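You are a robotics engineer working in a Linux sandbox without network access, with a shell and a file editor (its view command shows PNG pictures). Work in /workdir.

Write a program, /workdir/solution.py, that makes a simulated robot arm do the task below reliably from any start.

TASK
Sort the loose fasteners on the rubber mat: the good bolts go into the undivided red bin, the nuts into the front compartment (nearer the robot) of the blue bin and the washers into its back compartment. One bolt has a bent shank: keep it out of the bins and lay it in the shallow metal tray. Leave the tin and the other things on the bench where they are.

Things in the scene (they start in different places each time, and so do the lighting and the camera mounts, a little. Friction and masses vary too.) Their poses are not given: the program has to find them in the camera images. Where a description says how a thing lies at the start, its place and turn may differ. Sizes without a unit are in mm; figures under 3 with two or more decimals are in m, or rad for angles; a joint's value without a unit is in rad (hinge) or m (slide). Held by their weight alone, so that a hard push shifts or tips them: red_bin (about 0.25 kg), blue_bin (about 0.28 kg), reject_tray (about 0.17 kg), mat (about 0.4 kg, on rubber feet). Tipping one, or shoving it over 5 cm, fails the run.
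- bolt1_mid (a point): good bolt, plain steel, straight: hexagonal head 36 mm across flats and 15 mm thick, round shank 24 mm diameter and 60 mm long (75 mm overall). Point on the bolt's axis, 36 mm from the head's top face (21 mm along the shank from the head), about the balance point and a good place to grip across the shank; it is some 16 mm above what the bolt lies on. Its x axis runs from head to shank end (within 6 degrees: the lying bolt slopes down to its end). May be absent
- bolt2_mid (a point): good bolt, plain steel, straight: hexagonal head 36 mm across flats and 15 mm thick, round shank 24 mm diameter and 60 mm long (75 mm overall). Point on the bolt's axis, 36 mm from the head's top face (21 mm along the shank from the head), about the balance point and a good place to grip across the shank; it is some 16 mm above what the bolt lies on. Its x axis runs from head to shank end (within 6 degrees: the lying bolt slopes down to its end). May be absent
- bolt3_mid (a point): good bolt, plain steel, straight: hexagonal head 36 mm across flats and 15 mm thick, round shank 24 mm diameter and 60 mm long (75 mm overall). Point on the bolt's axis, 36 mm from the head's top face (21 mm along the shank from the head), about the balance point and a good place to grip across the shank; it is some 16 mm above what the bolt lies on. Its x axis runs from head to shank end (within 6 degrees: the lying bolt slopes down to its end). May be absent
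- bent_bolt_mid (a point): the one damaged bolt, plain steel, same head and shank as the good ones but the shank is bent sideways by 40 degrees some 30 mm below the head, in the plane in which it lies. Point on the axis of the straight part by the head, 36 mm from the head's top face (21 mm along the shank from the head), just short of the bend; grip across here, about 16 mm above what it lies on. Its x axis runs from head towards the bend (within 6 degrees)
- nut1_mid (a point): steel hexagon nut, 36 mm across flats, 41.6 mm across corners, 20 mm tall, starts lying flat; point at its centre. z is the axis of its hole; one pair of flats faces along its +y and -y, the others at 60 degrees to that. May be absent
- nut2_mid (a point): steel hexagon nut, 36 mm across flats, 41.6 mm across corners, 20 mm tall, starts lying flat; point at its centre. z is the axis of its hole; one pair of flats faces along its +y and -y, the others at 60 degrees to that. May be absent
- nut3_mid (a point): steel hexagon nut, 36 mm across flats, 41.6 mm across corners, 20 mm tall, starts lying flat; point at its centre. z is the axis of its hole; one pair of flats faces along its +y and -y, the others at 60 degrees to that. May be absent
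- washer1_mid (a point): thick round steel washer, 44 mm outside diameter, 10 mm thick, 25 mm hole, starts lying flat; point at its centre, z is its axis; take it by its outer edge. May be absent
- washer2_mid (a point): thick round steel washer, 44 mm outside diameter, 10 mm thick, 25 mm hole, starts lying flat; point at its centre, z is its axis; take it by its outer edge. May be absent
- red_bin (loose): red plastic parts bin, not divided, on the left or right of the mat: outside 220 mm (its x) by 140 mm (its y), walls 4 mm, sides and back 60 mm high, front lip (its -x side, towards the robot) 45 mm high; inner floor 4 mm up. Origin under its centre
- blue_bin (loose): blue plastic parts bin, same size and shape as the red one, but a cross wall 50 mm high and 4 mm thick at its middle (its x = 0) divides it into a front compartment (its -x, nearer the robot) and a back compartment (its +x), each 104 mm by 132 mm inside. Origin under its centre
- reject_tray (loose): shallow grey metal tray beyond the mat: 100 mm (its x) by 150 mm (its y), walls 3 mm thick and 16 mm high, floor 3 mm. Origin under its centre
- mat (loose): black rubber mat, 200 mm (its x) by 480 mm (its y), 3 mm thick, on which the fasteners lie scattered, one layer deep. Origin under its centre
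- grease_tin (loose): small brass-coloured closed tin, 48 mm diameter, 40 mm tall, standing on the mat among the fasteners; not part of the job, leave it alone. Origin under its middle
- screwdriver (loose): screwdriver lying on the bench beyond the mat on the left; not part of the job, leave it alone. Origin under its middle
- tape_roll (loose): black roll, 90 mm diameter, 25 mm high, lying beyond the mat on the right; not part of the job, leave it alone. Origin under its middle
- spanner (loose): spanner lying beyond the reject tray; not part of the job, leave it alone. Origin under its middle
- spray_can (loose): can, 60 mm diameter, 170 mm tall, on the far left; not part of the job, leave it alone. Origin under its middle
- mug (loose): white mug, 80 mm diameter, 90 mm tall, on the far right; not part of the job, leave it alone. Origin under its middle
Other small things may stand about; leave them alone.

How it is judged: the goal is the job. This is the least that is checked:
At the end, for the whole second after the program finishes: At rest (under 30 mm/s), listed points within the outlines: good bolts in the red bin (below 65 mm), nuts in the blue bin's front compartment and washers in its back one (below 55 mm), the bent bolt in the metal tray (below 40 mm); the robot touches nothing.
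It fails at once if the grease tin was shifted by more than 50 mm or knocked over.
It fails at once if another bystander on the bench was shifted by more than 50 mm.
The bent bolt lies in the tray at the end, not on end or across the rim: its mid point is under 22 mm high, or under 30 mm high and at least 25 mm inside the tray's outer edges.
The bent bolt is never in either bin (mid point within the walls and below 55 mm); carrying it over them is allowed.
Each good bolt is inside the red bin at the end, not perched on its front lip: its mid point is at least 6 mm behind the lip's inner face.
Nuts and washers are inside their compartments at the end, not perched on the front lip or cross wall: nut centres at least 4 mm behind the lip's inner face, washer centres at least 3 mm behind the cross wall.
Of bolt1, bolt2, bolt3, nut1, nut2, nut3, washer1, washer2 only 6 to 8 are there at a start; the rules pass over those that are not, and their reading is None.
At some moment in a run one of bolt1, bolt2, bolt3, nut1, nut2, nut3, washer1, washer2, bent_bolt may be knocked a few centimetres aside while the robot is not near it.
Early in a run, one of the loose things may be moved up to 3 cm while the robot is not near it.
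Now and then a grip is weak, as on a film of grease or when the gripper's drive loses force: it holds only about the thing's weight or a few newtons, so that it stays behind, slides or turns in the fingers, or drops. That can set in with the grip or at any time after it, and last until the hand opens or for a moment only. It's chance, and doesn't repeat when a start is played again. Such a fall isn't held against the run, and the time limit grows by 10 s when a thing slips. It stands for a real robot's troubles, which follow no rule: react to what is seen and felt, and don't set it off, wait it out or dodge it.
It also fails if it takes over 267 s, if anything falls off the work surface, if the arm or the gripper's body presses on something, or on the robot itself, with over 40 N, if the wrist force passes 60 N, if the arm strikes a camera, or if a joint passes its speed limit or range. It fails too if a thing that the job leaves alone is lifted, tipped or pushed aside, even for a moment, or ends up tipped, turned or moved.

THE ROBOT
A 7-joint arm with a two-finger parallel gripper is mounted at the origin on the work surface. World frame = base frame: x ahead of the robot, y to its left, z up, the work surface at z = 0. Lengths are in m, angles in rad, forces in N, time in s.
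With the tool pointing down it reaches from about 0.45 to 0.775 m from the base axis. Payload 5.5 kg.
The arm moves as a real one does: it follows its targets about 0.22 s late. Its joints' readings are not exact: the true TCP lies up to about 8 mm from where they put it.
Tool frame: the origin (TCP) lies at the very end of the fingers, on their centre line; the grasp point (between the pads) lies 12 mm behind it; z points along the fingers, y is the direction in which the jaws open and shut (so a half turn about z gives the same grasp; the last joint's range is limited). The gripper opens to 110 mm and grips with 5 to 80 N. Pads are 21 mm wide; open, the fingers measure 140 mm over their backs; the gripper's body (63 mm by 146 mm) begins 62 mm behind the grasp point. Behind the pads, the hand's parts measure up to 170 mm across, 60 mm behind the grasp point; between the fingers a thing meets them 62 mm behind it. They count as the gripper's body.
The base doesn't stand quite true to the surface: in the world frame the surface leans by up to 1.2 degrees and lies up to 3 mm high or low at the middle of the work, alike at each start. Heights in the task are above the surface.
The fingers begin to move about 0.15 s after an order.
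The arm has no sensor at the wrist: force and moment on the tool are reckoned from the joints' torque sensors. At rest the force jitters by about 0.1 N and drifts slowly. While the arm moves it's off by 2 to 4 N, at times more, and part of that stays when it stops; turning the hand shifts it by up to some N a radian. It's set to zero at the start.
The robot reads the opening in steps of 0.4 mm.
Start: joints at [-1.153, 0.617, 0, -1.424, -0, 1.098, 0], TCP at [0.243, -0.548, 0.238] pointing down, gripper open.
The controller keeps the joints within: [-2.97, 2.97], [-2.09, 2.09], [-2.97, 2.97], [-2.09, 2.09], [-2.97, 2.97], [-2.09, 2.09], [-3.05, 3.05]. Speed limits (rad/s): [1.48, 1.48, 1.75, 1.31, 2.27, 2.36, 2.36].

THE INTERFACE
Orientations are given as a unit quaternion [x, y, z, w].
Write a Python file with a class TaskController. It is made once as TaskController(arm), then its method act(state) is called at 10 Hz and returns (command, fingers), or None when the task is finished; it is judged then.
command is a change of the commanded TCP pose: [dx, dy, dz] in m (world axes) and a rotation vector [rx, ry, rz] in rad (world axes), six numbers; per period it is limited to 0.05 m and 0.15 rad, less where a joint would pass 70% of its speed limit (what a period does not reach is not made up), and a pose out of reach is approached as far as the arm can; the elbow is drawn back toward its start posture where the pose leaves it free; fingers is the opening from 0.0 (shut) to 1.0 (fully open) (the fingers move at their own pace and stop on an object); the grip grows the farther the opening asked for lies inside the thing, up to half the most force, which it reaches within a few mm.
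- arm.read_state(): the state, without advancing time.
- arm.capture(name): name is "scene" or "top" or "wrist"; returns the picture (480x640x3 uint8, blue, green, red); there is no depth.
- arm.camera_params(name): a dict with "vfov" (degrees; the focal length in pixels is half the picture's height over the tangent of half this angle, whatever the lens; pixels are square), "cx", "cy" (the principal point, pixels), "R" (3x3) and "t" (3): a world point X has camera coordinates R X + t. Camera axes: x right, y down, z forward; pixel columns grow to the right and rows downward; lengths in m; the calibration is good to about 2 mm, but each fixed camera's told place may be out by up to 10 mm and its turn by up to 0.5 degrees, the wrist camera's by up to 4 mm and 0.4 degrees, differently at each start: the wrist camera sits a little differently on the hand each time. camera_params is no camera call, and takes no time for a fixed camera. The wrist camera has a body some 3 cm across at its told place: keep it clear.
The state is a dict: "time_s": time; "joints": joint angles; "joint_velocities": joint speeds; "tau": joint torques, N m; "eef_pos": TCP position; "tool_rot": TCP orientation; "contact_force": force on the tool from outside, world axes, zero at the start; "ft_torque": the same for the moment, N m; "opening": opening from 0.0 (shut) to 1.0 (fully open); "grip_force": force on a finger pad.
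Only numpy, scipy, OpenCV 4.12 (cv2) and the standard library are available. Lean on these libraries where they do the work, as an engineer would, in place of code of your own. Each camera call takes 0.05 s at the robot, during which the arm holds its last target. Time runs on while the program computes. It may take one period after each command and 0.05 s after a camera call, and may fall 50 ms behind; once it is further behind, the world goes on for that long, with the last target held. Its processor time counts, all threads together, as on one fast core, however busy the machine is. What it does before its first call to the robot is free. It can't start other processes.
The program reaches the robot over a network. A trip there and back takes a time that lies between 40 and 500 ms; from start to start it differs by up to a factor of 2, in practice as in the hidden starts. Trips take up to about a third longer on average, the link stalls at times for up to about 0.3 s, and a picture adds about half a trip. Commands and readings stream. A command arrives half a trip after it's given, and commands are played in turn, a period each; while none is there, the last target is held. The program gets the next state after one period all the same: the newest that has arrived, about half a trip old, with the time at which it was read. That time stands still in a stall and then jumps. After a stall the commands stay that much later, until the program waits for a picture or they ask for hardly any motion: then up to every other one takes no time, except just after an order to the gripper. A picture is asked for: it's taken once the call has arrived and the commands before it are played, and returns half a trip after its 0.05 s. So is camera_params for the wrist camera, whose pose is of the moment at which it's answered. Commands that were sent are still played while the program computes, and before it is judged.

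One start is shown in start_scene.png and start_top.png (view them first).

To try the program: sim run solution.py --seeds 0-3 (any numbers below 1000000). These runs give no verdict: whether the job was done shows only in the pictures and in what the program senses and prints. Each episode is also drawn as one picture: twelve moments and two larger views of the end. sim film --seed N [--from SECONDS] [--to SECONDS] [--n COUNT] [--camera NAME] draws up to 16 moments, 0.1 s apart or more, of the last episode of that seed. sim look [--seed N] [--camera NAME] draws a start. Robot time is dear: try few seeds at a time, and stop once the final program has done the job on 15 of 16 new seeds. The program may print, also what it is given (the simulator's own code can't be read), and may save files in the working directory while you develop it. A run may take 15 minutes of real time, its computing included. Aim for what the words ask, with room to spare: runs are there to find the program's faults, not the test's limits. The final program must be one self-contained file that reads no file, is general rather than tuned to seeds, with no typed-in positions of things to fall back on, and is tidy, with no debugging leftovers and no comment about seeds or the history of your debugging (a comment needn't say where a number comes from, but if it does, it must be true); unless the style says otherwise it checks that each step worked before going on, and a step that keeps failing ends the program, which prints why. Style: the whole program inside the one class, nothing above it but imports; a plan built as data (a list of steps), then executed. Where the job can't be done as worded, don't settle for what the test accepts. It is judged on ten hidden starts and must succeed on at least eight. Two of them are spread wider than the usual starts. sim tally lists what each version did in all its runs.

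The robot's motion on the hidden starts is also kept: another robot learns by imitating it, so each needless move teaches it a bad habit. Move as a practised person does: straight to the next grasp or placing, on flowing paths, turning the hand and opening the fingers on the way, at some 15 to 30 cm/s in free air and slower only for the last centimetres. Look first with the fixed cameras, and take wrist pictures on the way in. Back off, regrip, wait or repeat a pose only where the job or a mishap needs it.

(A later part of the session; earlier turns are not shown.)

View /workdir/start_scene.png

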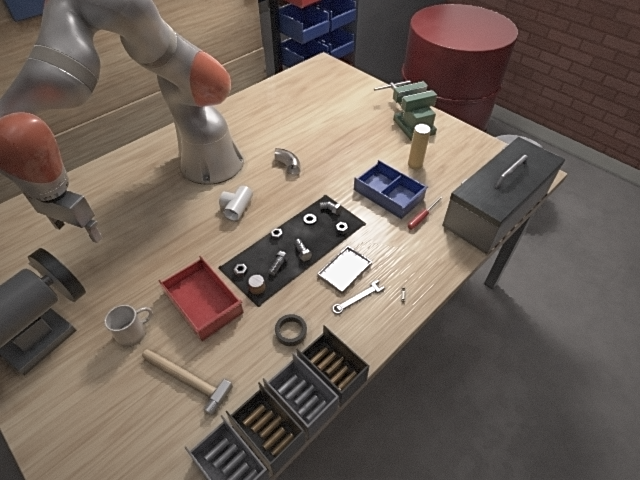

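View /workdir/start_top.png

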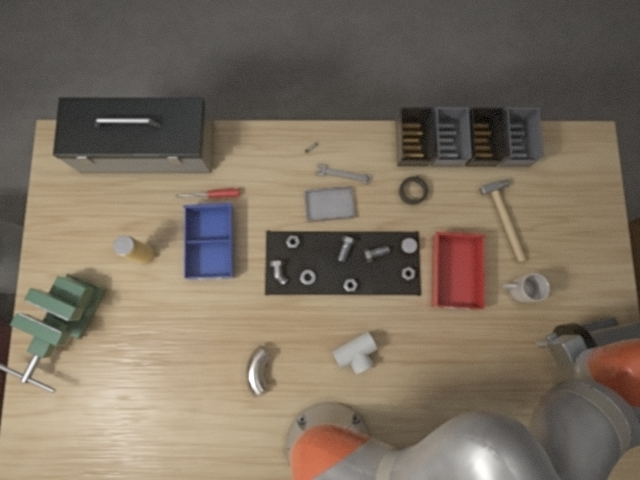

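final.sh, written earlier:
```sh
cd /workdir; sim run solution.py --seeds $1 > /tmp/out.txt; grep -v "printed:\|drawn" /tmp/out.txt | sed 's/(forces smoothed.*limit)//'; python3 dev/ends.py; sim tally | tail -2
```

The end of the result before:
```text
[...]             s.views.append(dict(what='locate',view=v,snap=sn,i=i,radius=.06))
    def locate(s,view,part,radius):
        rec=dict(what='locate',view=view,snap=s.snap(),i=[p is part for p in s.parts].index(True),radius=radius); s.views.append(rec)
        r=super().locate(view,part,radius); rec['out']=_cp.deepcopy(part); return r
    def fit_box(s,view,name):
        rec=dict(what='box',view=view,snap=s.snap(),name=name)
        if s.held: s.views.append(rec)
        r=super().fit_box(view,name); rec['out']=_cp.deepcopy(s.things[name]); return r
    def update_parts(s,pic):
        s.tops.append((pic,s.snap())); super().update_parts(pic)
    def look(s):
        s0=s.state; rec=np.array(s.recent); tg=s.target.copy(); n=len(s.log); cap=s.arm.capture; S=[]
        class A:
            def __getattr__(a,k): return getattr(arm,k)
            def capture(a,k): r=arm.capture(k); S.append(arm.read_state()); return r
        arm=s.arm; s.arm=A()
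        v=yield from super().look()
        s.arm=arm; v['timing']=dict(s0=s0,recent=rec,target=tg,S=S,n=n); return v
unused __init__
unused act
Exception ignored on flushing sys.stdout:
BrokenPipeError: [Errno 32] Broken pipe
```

```bash
cd /workdir && export OPENBLAS_NUM_THREADS=1; md5sum solution.py; cp solution.py dev/v22.py; bash dev/final.sh 112-115
```

```text
2d0f117526d9ba5ee7cba60f57de4998  solution.py
seed 112: ran (51.74 s, 0.77 s of it while the program computed)
  peaks : {'wrist_N': 7.51, 'joint_speed': 0.48}
    Done: 7 parts sorted.
seed 113: ran (66.7 s, 0.87 s of it while the program computed)
  peaks : {'wrist_N': 7.44, 'joint_speed': 0.58}
    42.6 s, place washer: it slipped from the fingers.
    Done: 8 parts sorted.
seed 114: ran (56.01 s, 0.74 s of it while the program computed)
  peaks : {'wrist_N': 5.53, 'joint_speed': 0.54}
    Done: 7 parts sorted.
seed 115: ran (63.48 s, 0.98 s of it while the program computed)
  peaks : {'wrist_N': 6.07, 'joint_speed': 0.52}
    Done: 8 parts sorted.
4 run
version 21, dev/logged.py: 2 runs, on seeds 103,108; peak wrist force 28 N, highest fall 4 mm, largest shift of a thing to be left alone 0 mm
version 22, solution.py as it stands: 4 runs, on seeds 112-115; peak wrist force 8 N, highest fall 6 mm, largest shift of a thing to be left alone 0 mm
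```

View /workdir/pics/ends.png

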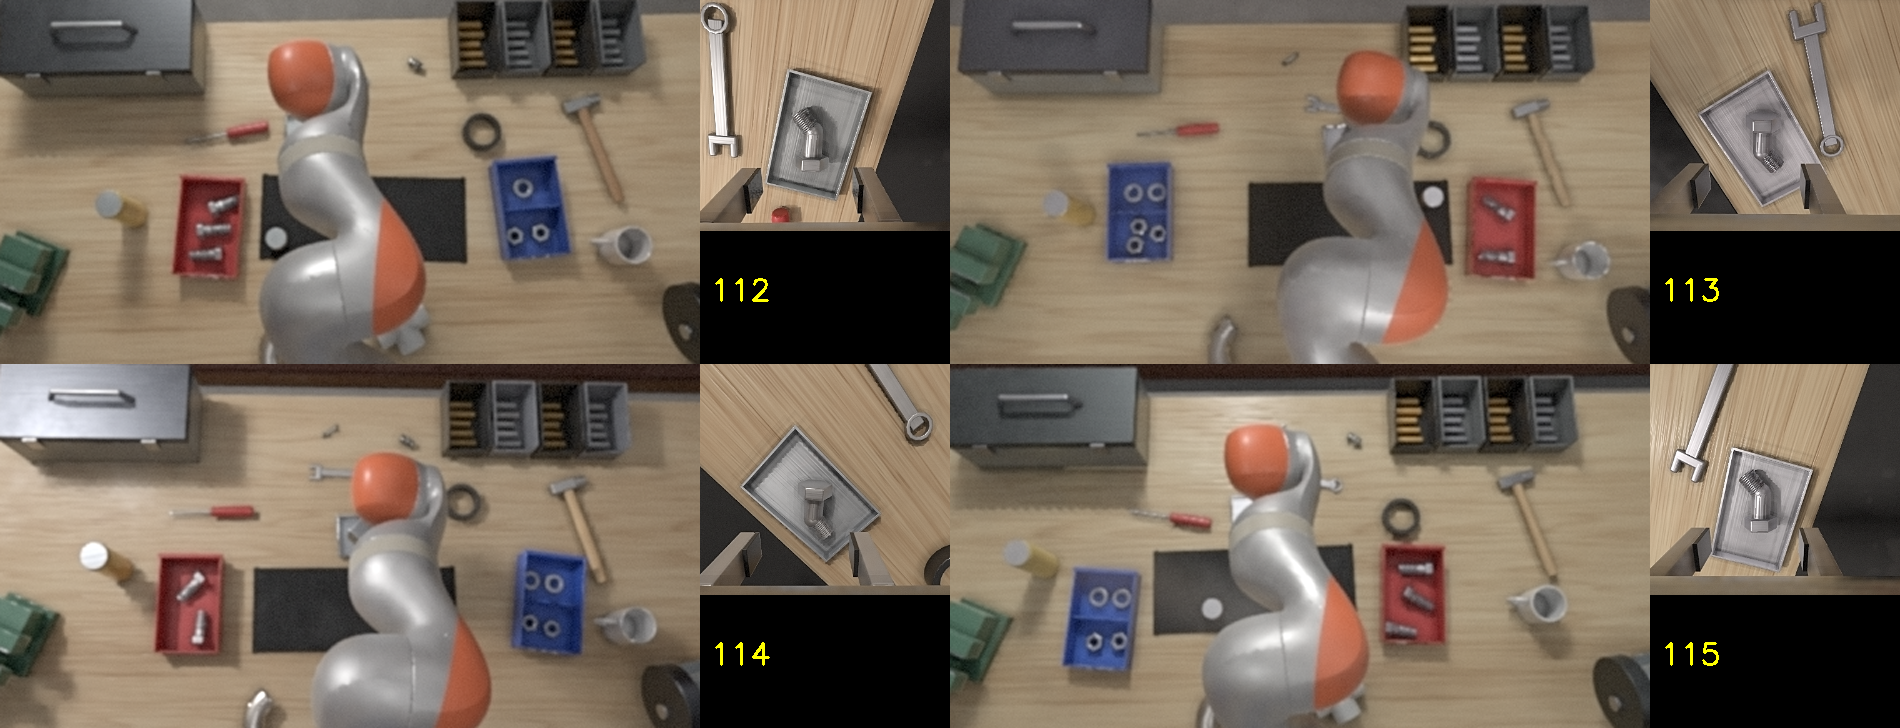

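```bash
cd /workdir && export OPENBLAS_NUM_THREADS=1; cp pics/ends.png pics/ends_a.png; bash dev/final.sh 116-119; cat dev/ends.py; ls
```

View /workdir/pics/ends.png

```text
seed 116: ran (66.27 s, 0.62 s of it while the program computed)
  peaks : {'wrist_N': 6.37, 'joint_speed': 0.6}
    Done: 8 parts sorted.
seed 117: ran (76.91 s, 1.05 s of it while the program computed)
  peaks : {'wrist_N': 8.38, 'joint_speed': 0.52}
    Done: 9 parts sorted.
seed 118: ran (68.28 s, 0.81 s of it while the program computed)
  peaks : {'wrist_N': 6.8, 'joint_speed': 0.55}
    Done: 9 parts sorted.
seed 119: ran (69.75 s, 1.02 s of it while the program computed)
  peaks : {'wrist_N': 24.83, 'joint_speed': 0.58}
    33.8 s, place bolt: it slipped from the fingers.
    Done: 8 parts sorted.
4 run
version 21, dev/logged.py: 2 runs, on seeds 103,108; peak wrist force 28 N, highest fall 4 mm, largest shift of a thing to be left alone 0 mm
version 22, solution.py as it stands: 8 runs, on seeds 112-119; peak wrist force 25 N, highest fall 6 mm, largest shift of a thing to be left alone 0 mm
import sys,cv2,numpy as np,re
txt=open('/tmp/out.txt').read(); A=[]
for s,f in re.findall(r'seed (\d+) drawn, picture: (\S+)',txt):
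    im=cv2.imread(f); top=im[675:,600:][90:350,60:560]; top=cv2.resize(top,None,fx=1.4,fy=1.4,interpolation=cv2.INTER_CUBIC); w=cv2.resize(im[675:1045,100:500],(250,top.shape[0]*250//364*0+231)); w=np.vstack([w,np.zeros((top.shape[0]-231,250,3),np.uint8)])
    x=np.hstack([top,w]); cv2.putText(x,s,(710,300),0,1,(0,255,255),2); A.append(x)
if len(A)%2: A.append(A[0]*0)
cv2.imwrite('/workdir/pics/ends.png',np.vstack([np.hstack(A[i:i+2]) for i in range(0,len(A),2)]))
data
dev
inj
looks
old
old2
pics
runs
solution.py
start_scene.png
start_top.png
```

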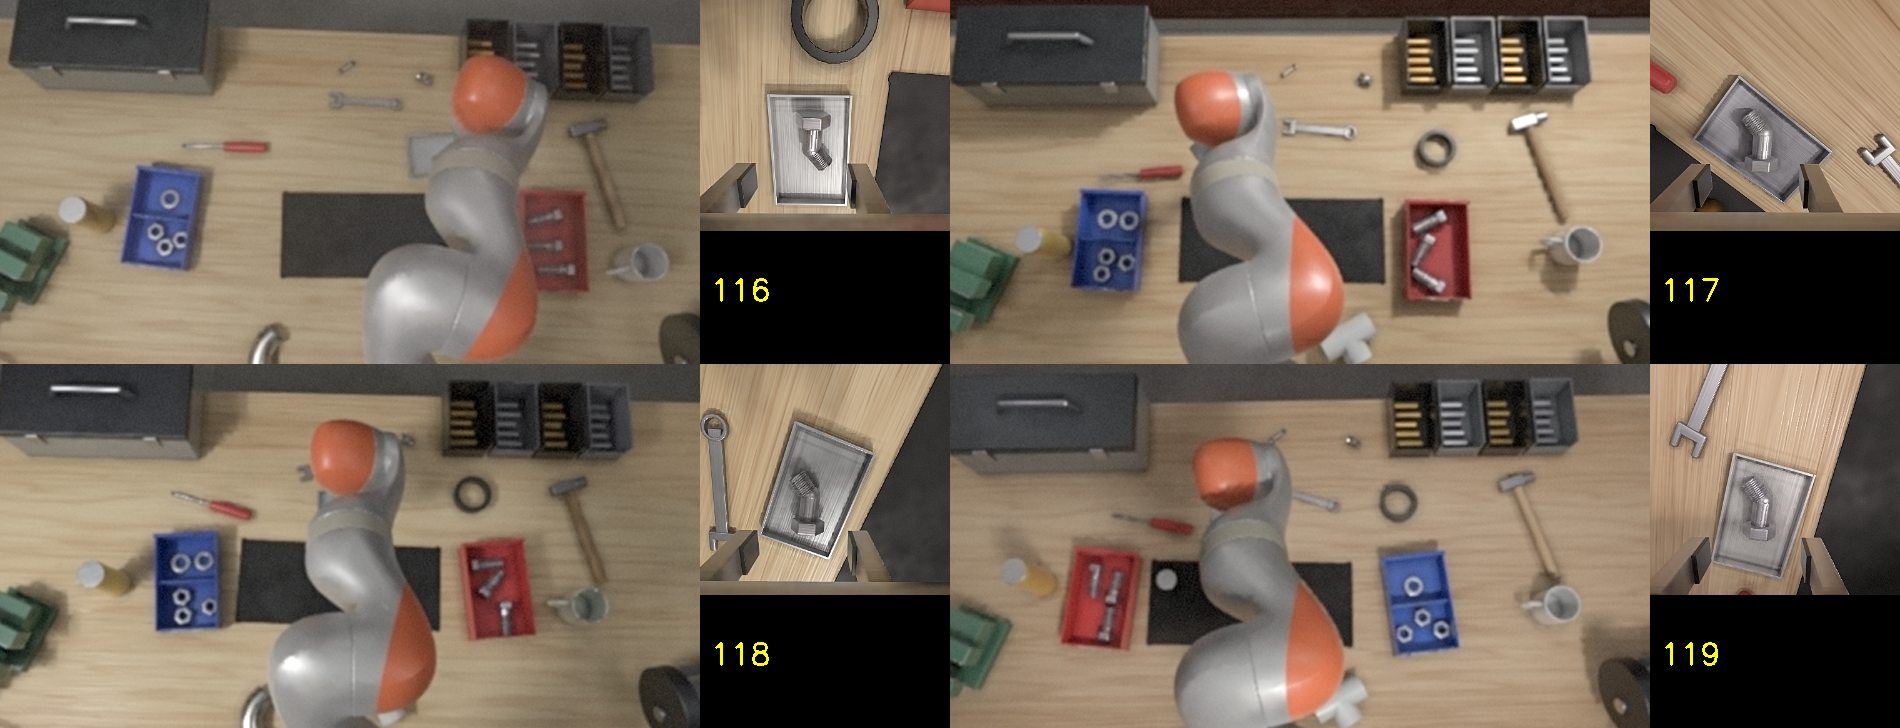

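```bash
cd /workdir && export OPENBLAS_NUM_THREADS=1; cp pics/ends.png pics/ends_b.png; grep drawn /tmp/out.txt; sim film --seed 118 --from 66 --to 68 --n 1 --camera scene
```

```bash
cd /workdir && export OPENBLAS_NUM_THREADS=1; bash dev/final.sh 120-123; cp pics/ends.png pics/ends_c.png
```

View /workdir/pics/ends.png

```text
seed 116 drawn, picture: /workdir/pics/film_80_116.png
seed 117 drawn, picture: /workdir/pics/film_80_117.png
seed 118 drawn, picture: /workdir/pics/film_80_118.png
seed 119 drawn, picture: /workdir/pics/film_80_119.png
picture: /workdir/pics/part_25_118.png
```

```text
seed 120: ran (55.53 s, 0.68 s of it while the program computed)
  peaks : {'wrist_N': 5.27, 'joint_speed': 0.57}
    Done: 7 parts sorted.
seed 121: ran (56.55 s, 0.57 s of it while the program computed)
  peaks : {'wrist_N': 5.98, 'joint_speed': 0.57}
    Done: 7 parts sorted.
seed 122: ran (53.72 s, 0.63 s of it while the program computed)
  peaks : {'wrist_N': 8.62, 'joint_speed': 0.57}
    Done: 7 parts sorted.
seed 123: ran (58.78 s, 1.01 s of it while the program computed)
  peaks : {'wrist_N': 6.74, 'joint_speed': 0.56}
    Done: 8 parts sorted.
4 run
version 21, dev/logged.py: 2 runs, on seeds 103,108; peak wrist force 28 N, highest fall 4 mm, largest shift of a thing to be left alone 0 mm
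version 22, solution.py as it stands: 12 runs, on seeds 112-123; peak wrist force 25 N, highest fall 6 mm, largest shift of a thing to be left alone 0 mm
```

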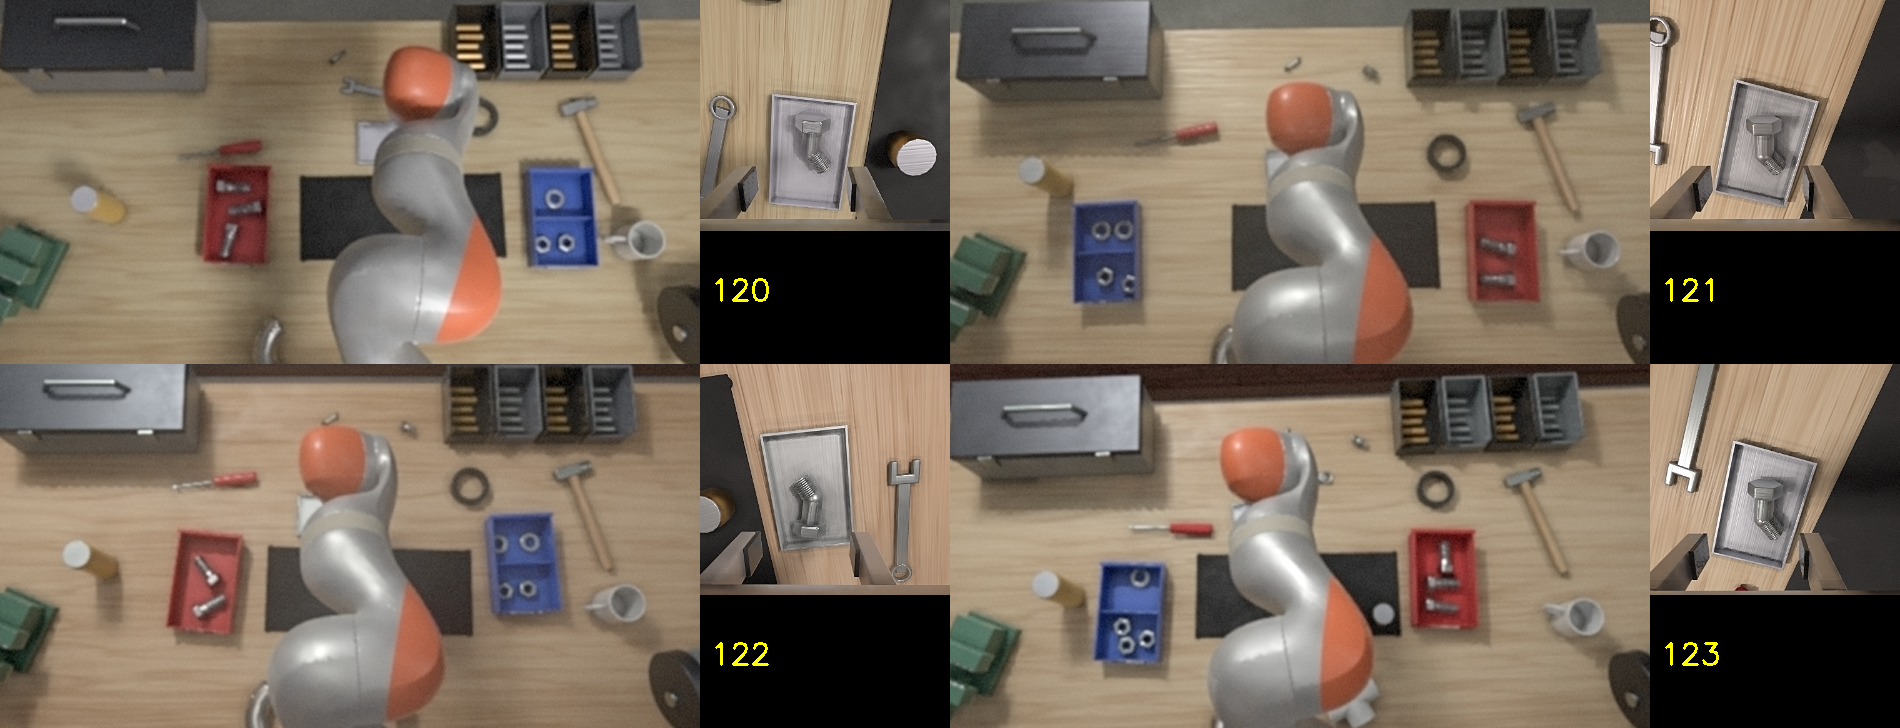

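View /workdir/pics/part_25_118.png

```bash
cd /workdir && export OPENBLAS_NUM_THREADS=1; bash dev/final.sh 124-127; cp pics/ends.png pics/ends_d.png
```

View /workdir/pics/ends.png

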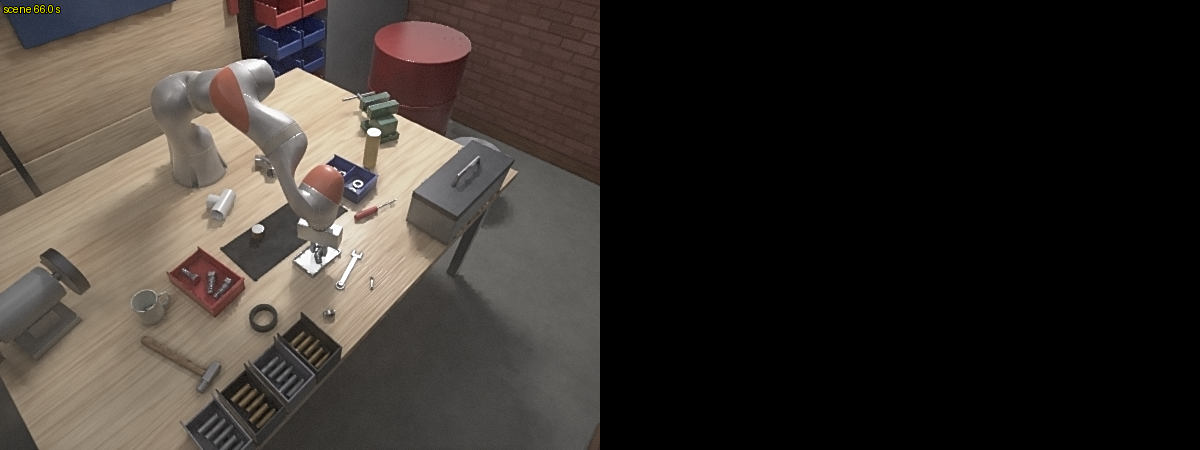

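```text
seed 124: ran (69.57 s, 0.93 s of it while the program computed)
  peaks : {'wrist_N': 8.35, 'joint_speed': 0.52}
    Done: 9 parts sorted.
seed 125: ran (75.73 s, 0.76 s of it while the program computed)
  peaks : {'wrist_N': 6.32, 'joint_speed': 0.57}
    Done: 9 parts sorted.
seed 126: ran (73.44 s, 1.21 s of it while the program computed)
  peaks : {'wrist_N': 7.15, 'joint_speed': 0.57}
    24.6 s, pick bolt: the wrist camera does not show it.
    35.8 s, place nut: it slipped from the fingers.
    Done: 9 parts sorted.
seed 127: ran (90.34 s, 1.29 s of it while the program computed)
  peaks : {'wrist_N': 7.97, 'joint_speed': 0.56}
    4.8 s, place nut: it slipped from the fingers.
    70.2 s, place bolt: it landed on the rim.
    72.4 s, place bolt: it landed on the rim.
    74.9 s, place bolt: it landed on the rim.
    77.4 s, place bolt: it landed on the rim.
    80.3 s, place bolt: it landed on the rim.
    86.7 s, pick bent: the wrist camera does not show it.
    Done: 10 parts sorted.
4 run
version 21, dev/logged.py: 2 runs, on seeds 103,108; peak wrist force 28 N, highest fall 4 mm, largest shift of a thing to be left alone 0 mm
version 22, solution.py as it stands: 16 runs, on seeds 112-127; peak wrist force 25 N, highest fall 6 mm, largest shift of a thing to be left alone 0 mm
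```

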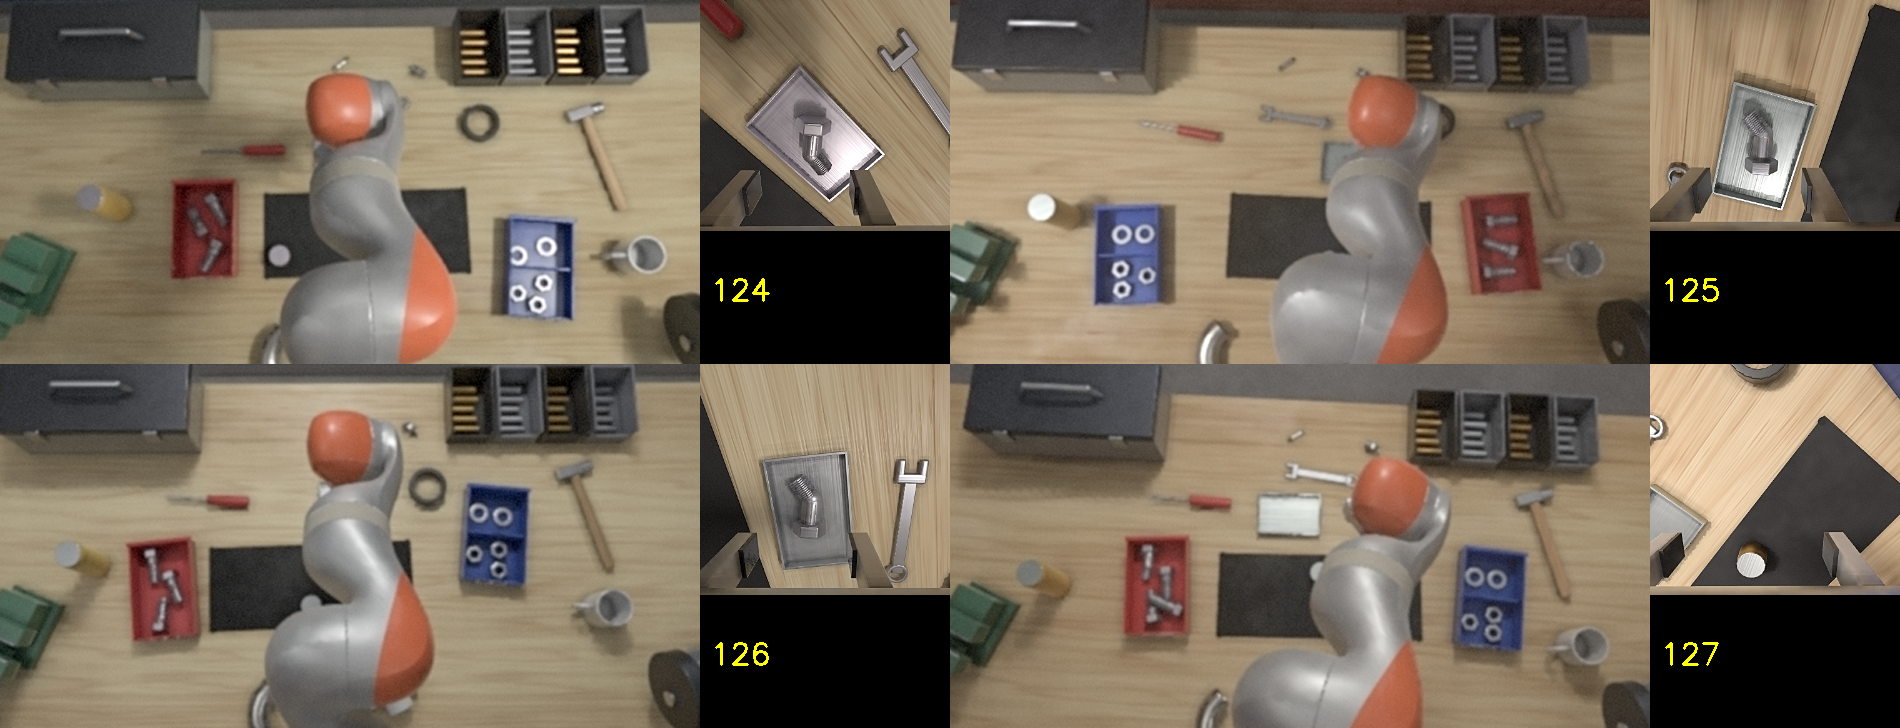

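```bash
cd /workdir && export OPENBLAS_NUM_THREADS=1; sim film --seed 127 --from 0 --to 90 --n 16 --camera top; for s in $(seq 112 127); do sim look --seed $s --camera top; done
```

```text
picture: /workdir/pics/part_26_127.png
picture: /workdir/pics/look_134.png
picture: /workdir/pics/look_135.png
picture: /workdir/pics/look_136.png
picture: /workdir/pics/look_137.png
picture: /workdir/pics/look_138.png
picture: /workdir/pics/look_139.png
picture: /workdir/pics/look_140.png
picture: /workdir/pics/look_141.png
picture: /workdir/pics/look_142.png
picture: /workdir/pics/look_143.png
picture: /workdir/pics/look_144.png
picture: /workdir/pics/look_145.png
picture: /workdir/pics/look_146.png
picture: /workdir/pics/look_147.png
picture: /workdir/pics/look_148.png
picture: /workdir/pics/look_149.png
```

```bash
cd /workdir && python3 -c "
import cv2,numpy as np
A=[]
for k in range(16):
    im=cv2.imread(f'pics/look_{134+k}.png'); h,w=im.shape[:2]
    c=im[int(h*.43):int(h*.66),int(w*.33):int(w*.67)]; c=cv2.resize(c,(480,243),interpolation=cv2.INTER_CUBIC); cv2.putText(c,str(112+k),(4,20),0,.7,(0,255,255),2); A.append(c)
print(h,w)
cv2.imwrite('pics/starts.png',np.vstack([np.hstack(A[i:i+4]) for i in range(0,16,4)]))"
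```

View /workdir/pics/starts.png

View /workdir/pics/part_26_127.png

```text
480 640
```

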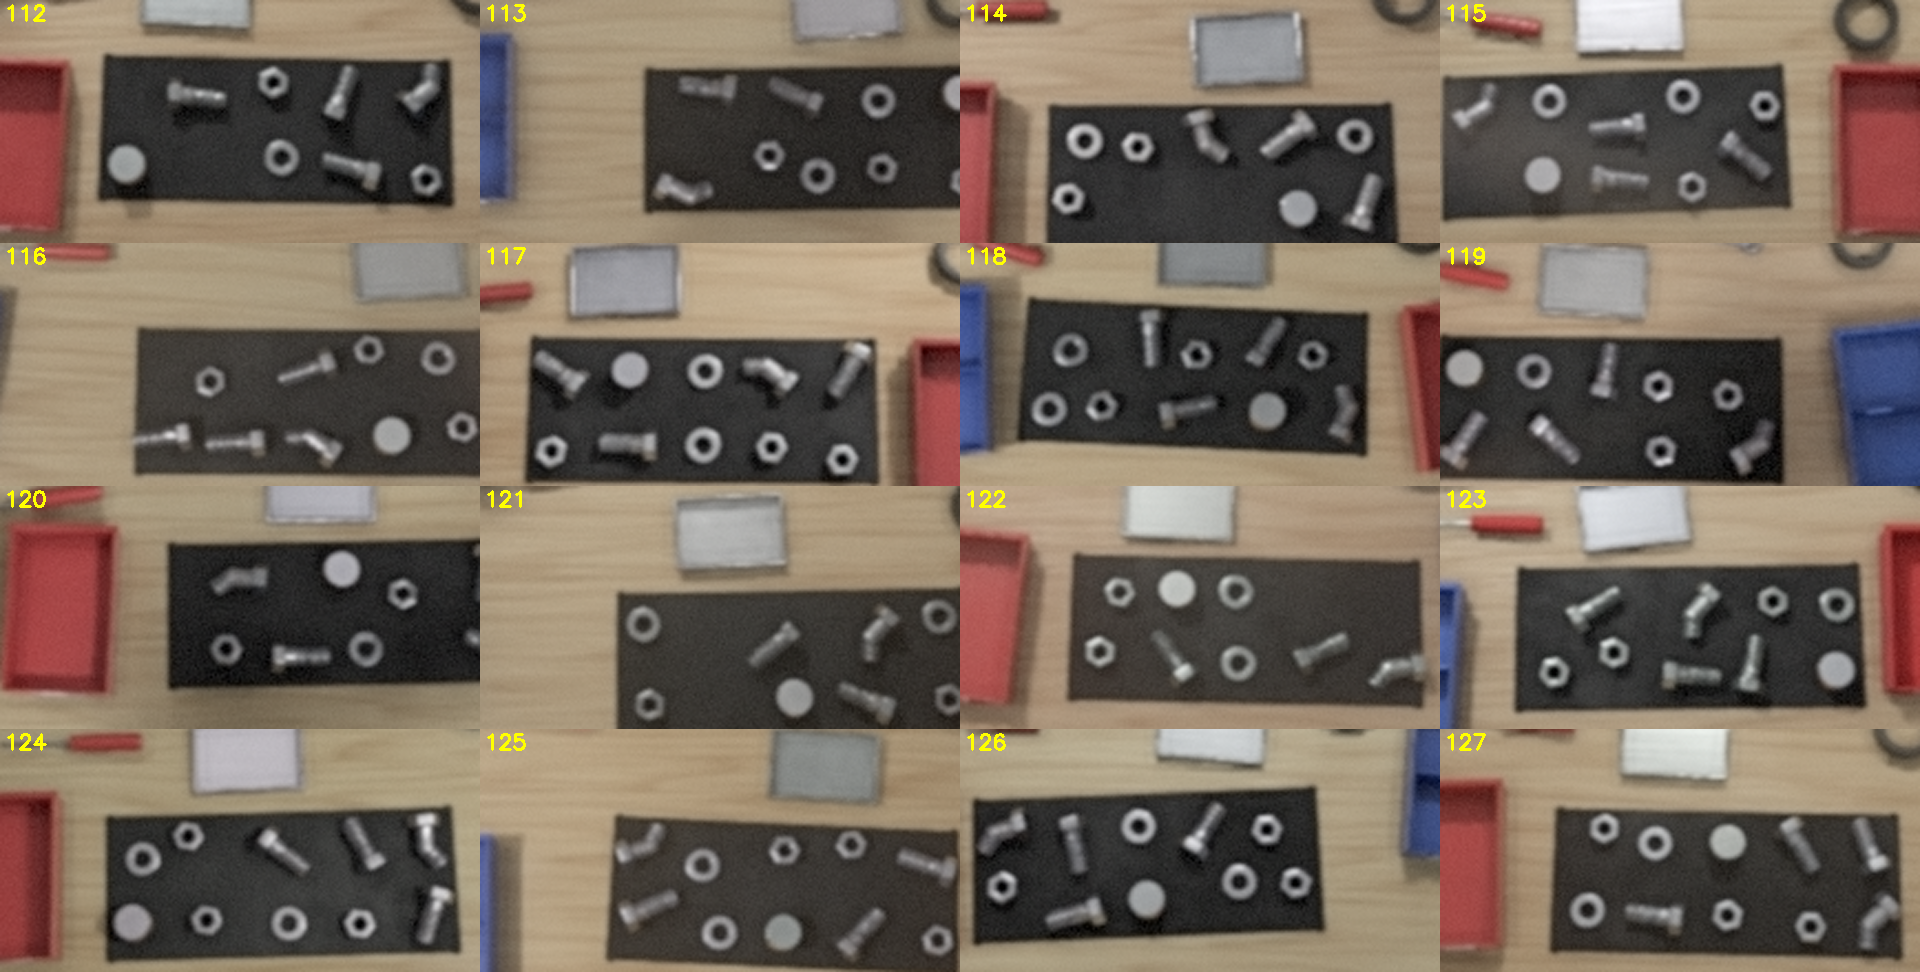

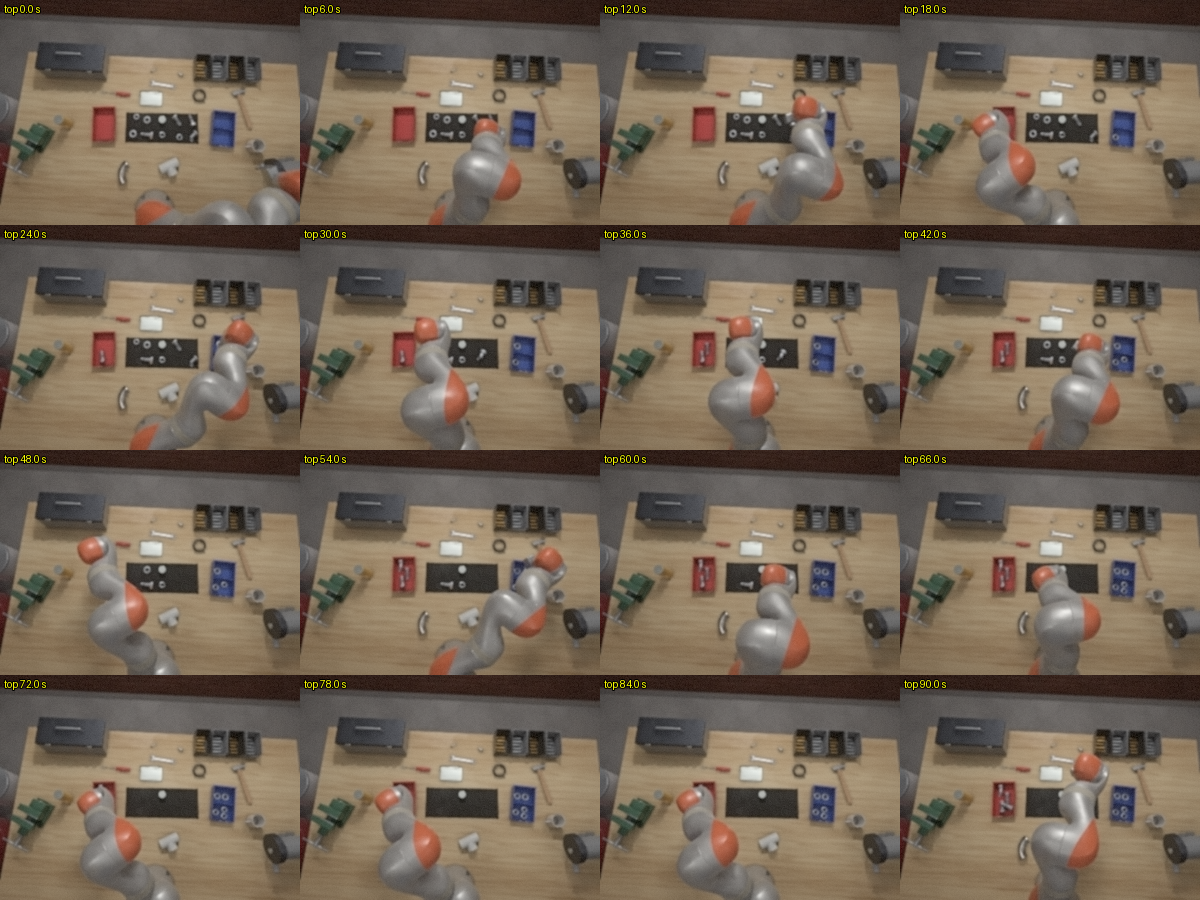

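```bash
cd /workdir && sim film --seed 127 --from 41 --to 44 --n 6 --camera wrist; sim film --seed 127 --from 86 --to 90.3 --n 6 --camera wrist; python3 -c "
import cv2,numpy as np
A=[]
for s in (113,116,119,120,121,127):
    im=cv2.imread(f'pics/look_{134+s-112}.png')
    c=cv2.resize(im[205:335,190:480],None,fx=2,fy=2,interpolation=cv2.INTER_CUBIC); cv2.putText(c,str(s),(4,20),0,.7,(0,255,255),2); A.append(c)
cv2.imwrite('pics/starts.png',np.vstack([np.hstack(A[i:i+3]) for i in (0,3)]))"; md5sum solution.py; sim tally | tail -1
```

View /workdir/pics/starts.png

View /workdir/pics/part_27_127.png

View /workdir/pics/part_28_127.png

```text
picture: /workdir/pics/part_27_127.png
picture: /workdir/pics/part_28_127.png
2d0f117526d9ba5ee7cba60f57de4998  solution.py
version 22, solution.py as it stands: 16 runs, on seeds 112-127; peak wrist force 25 N, highest fall 6 mm, largest shift of a thing to be left alone 0 mm
```

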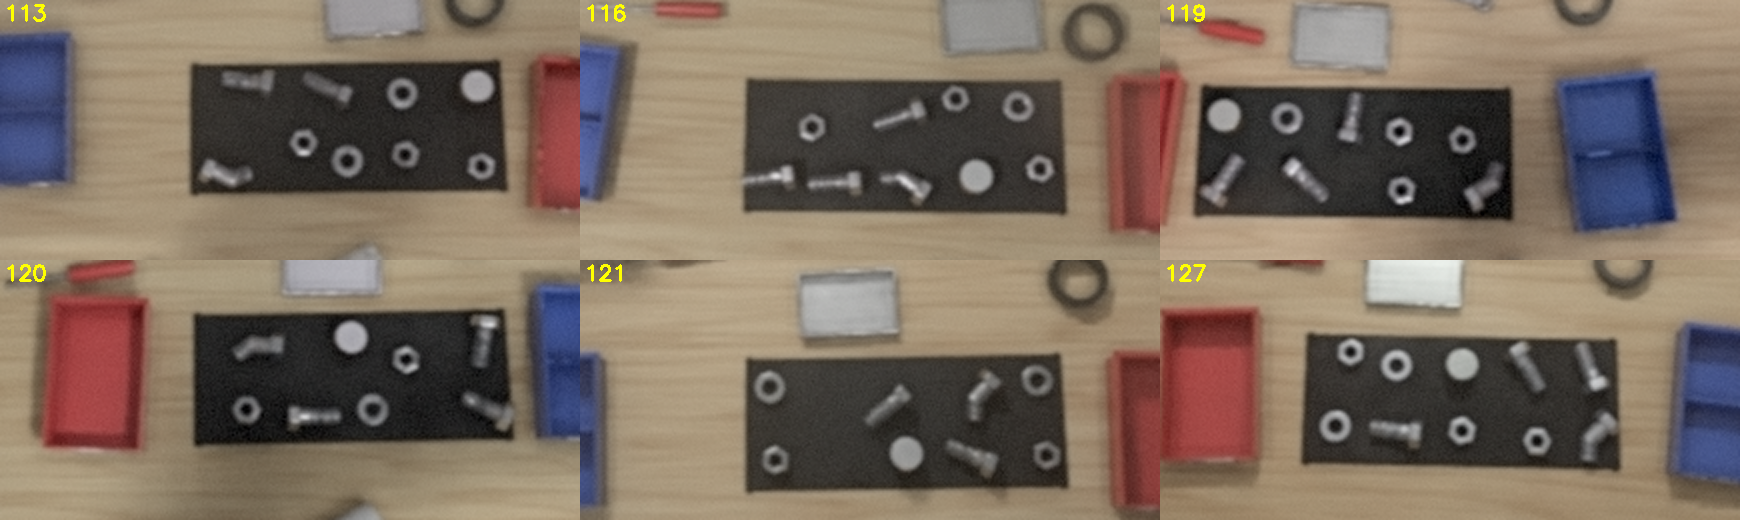

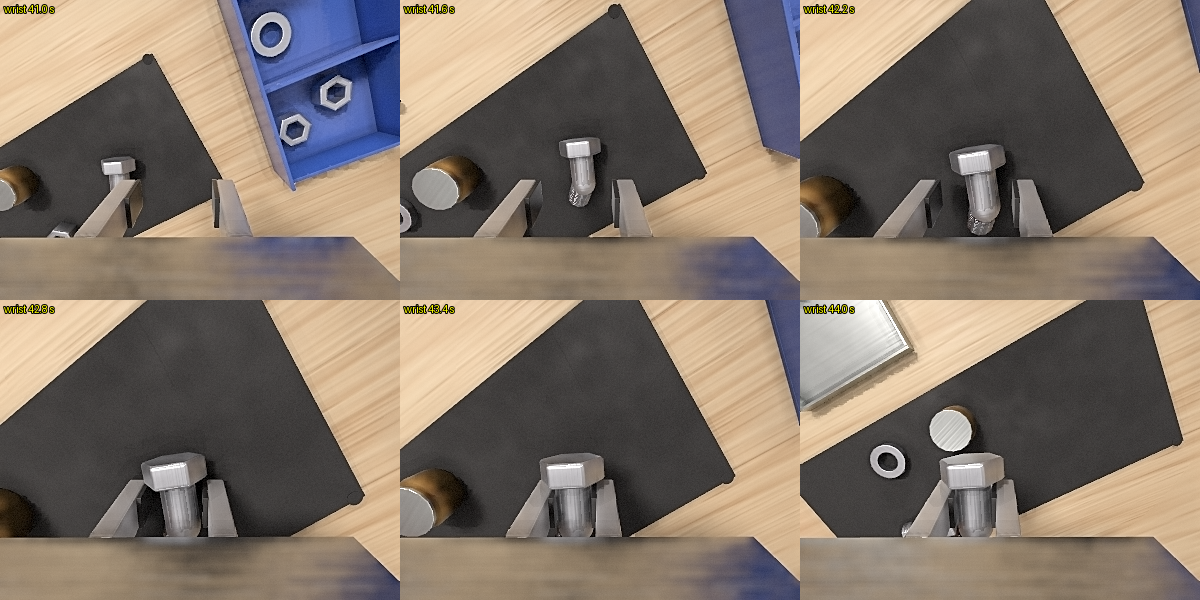

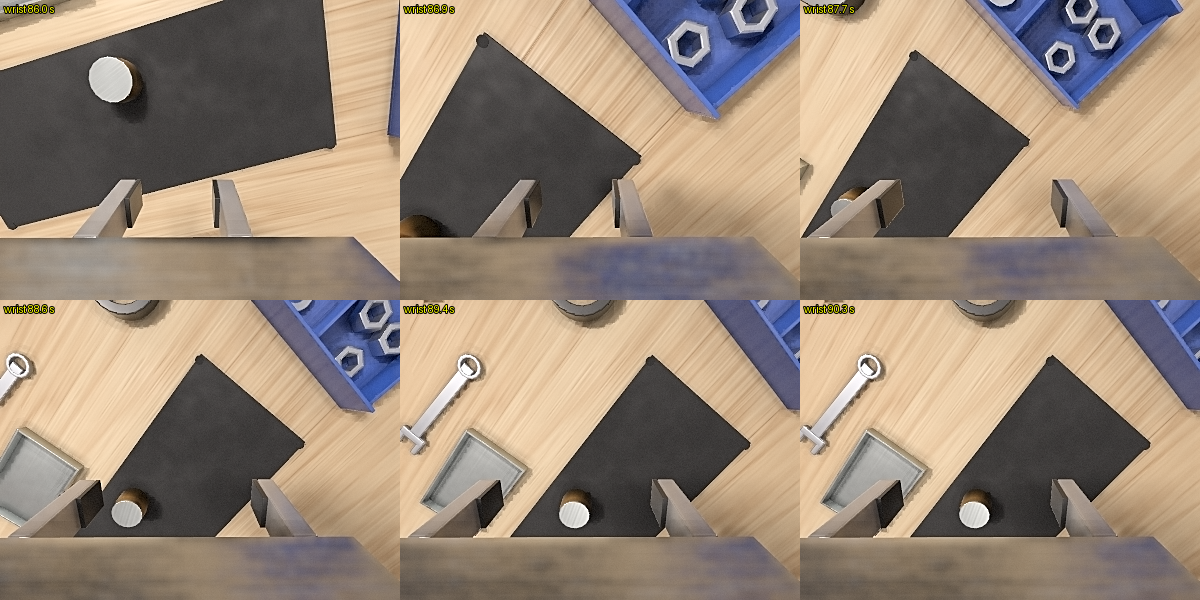

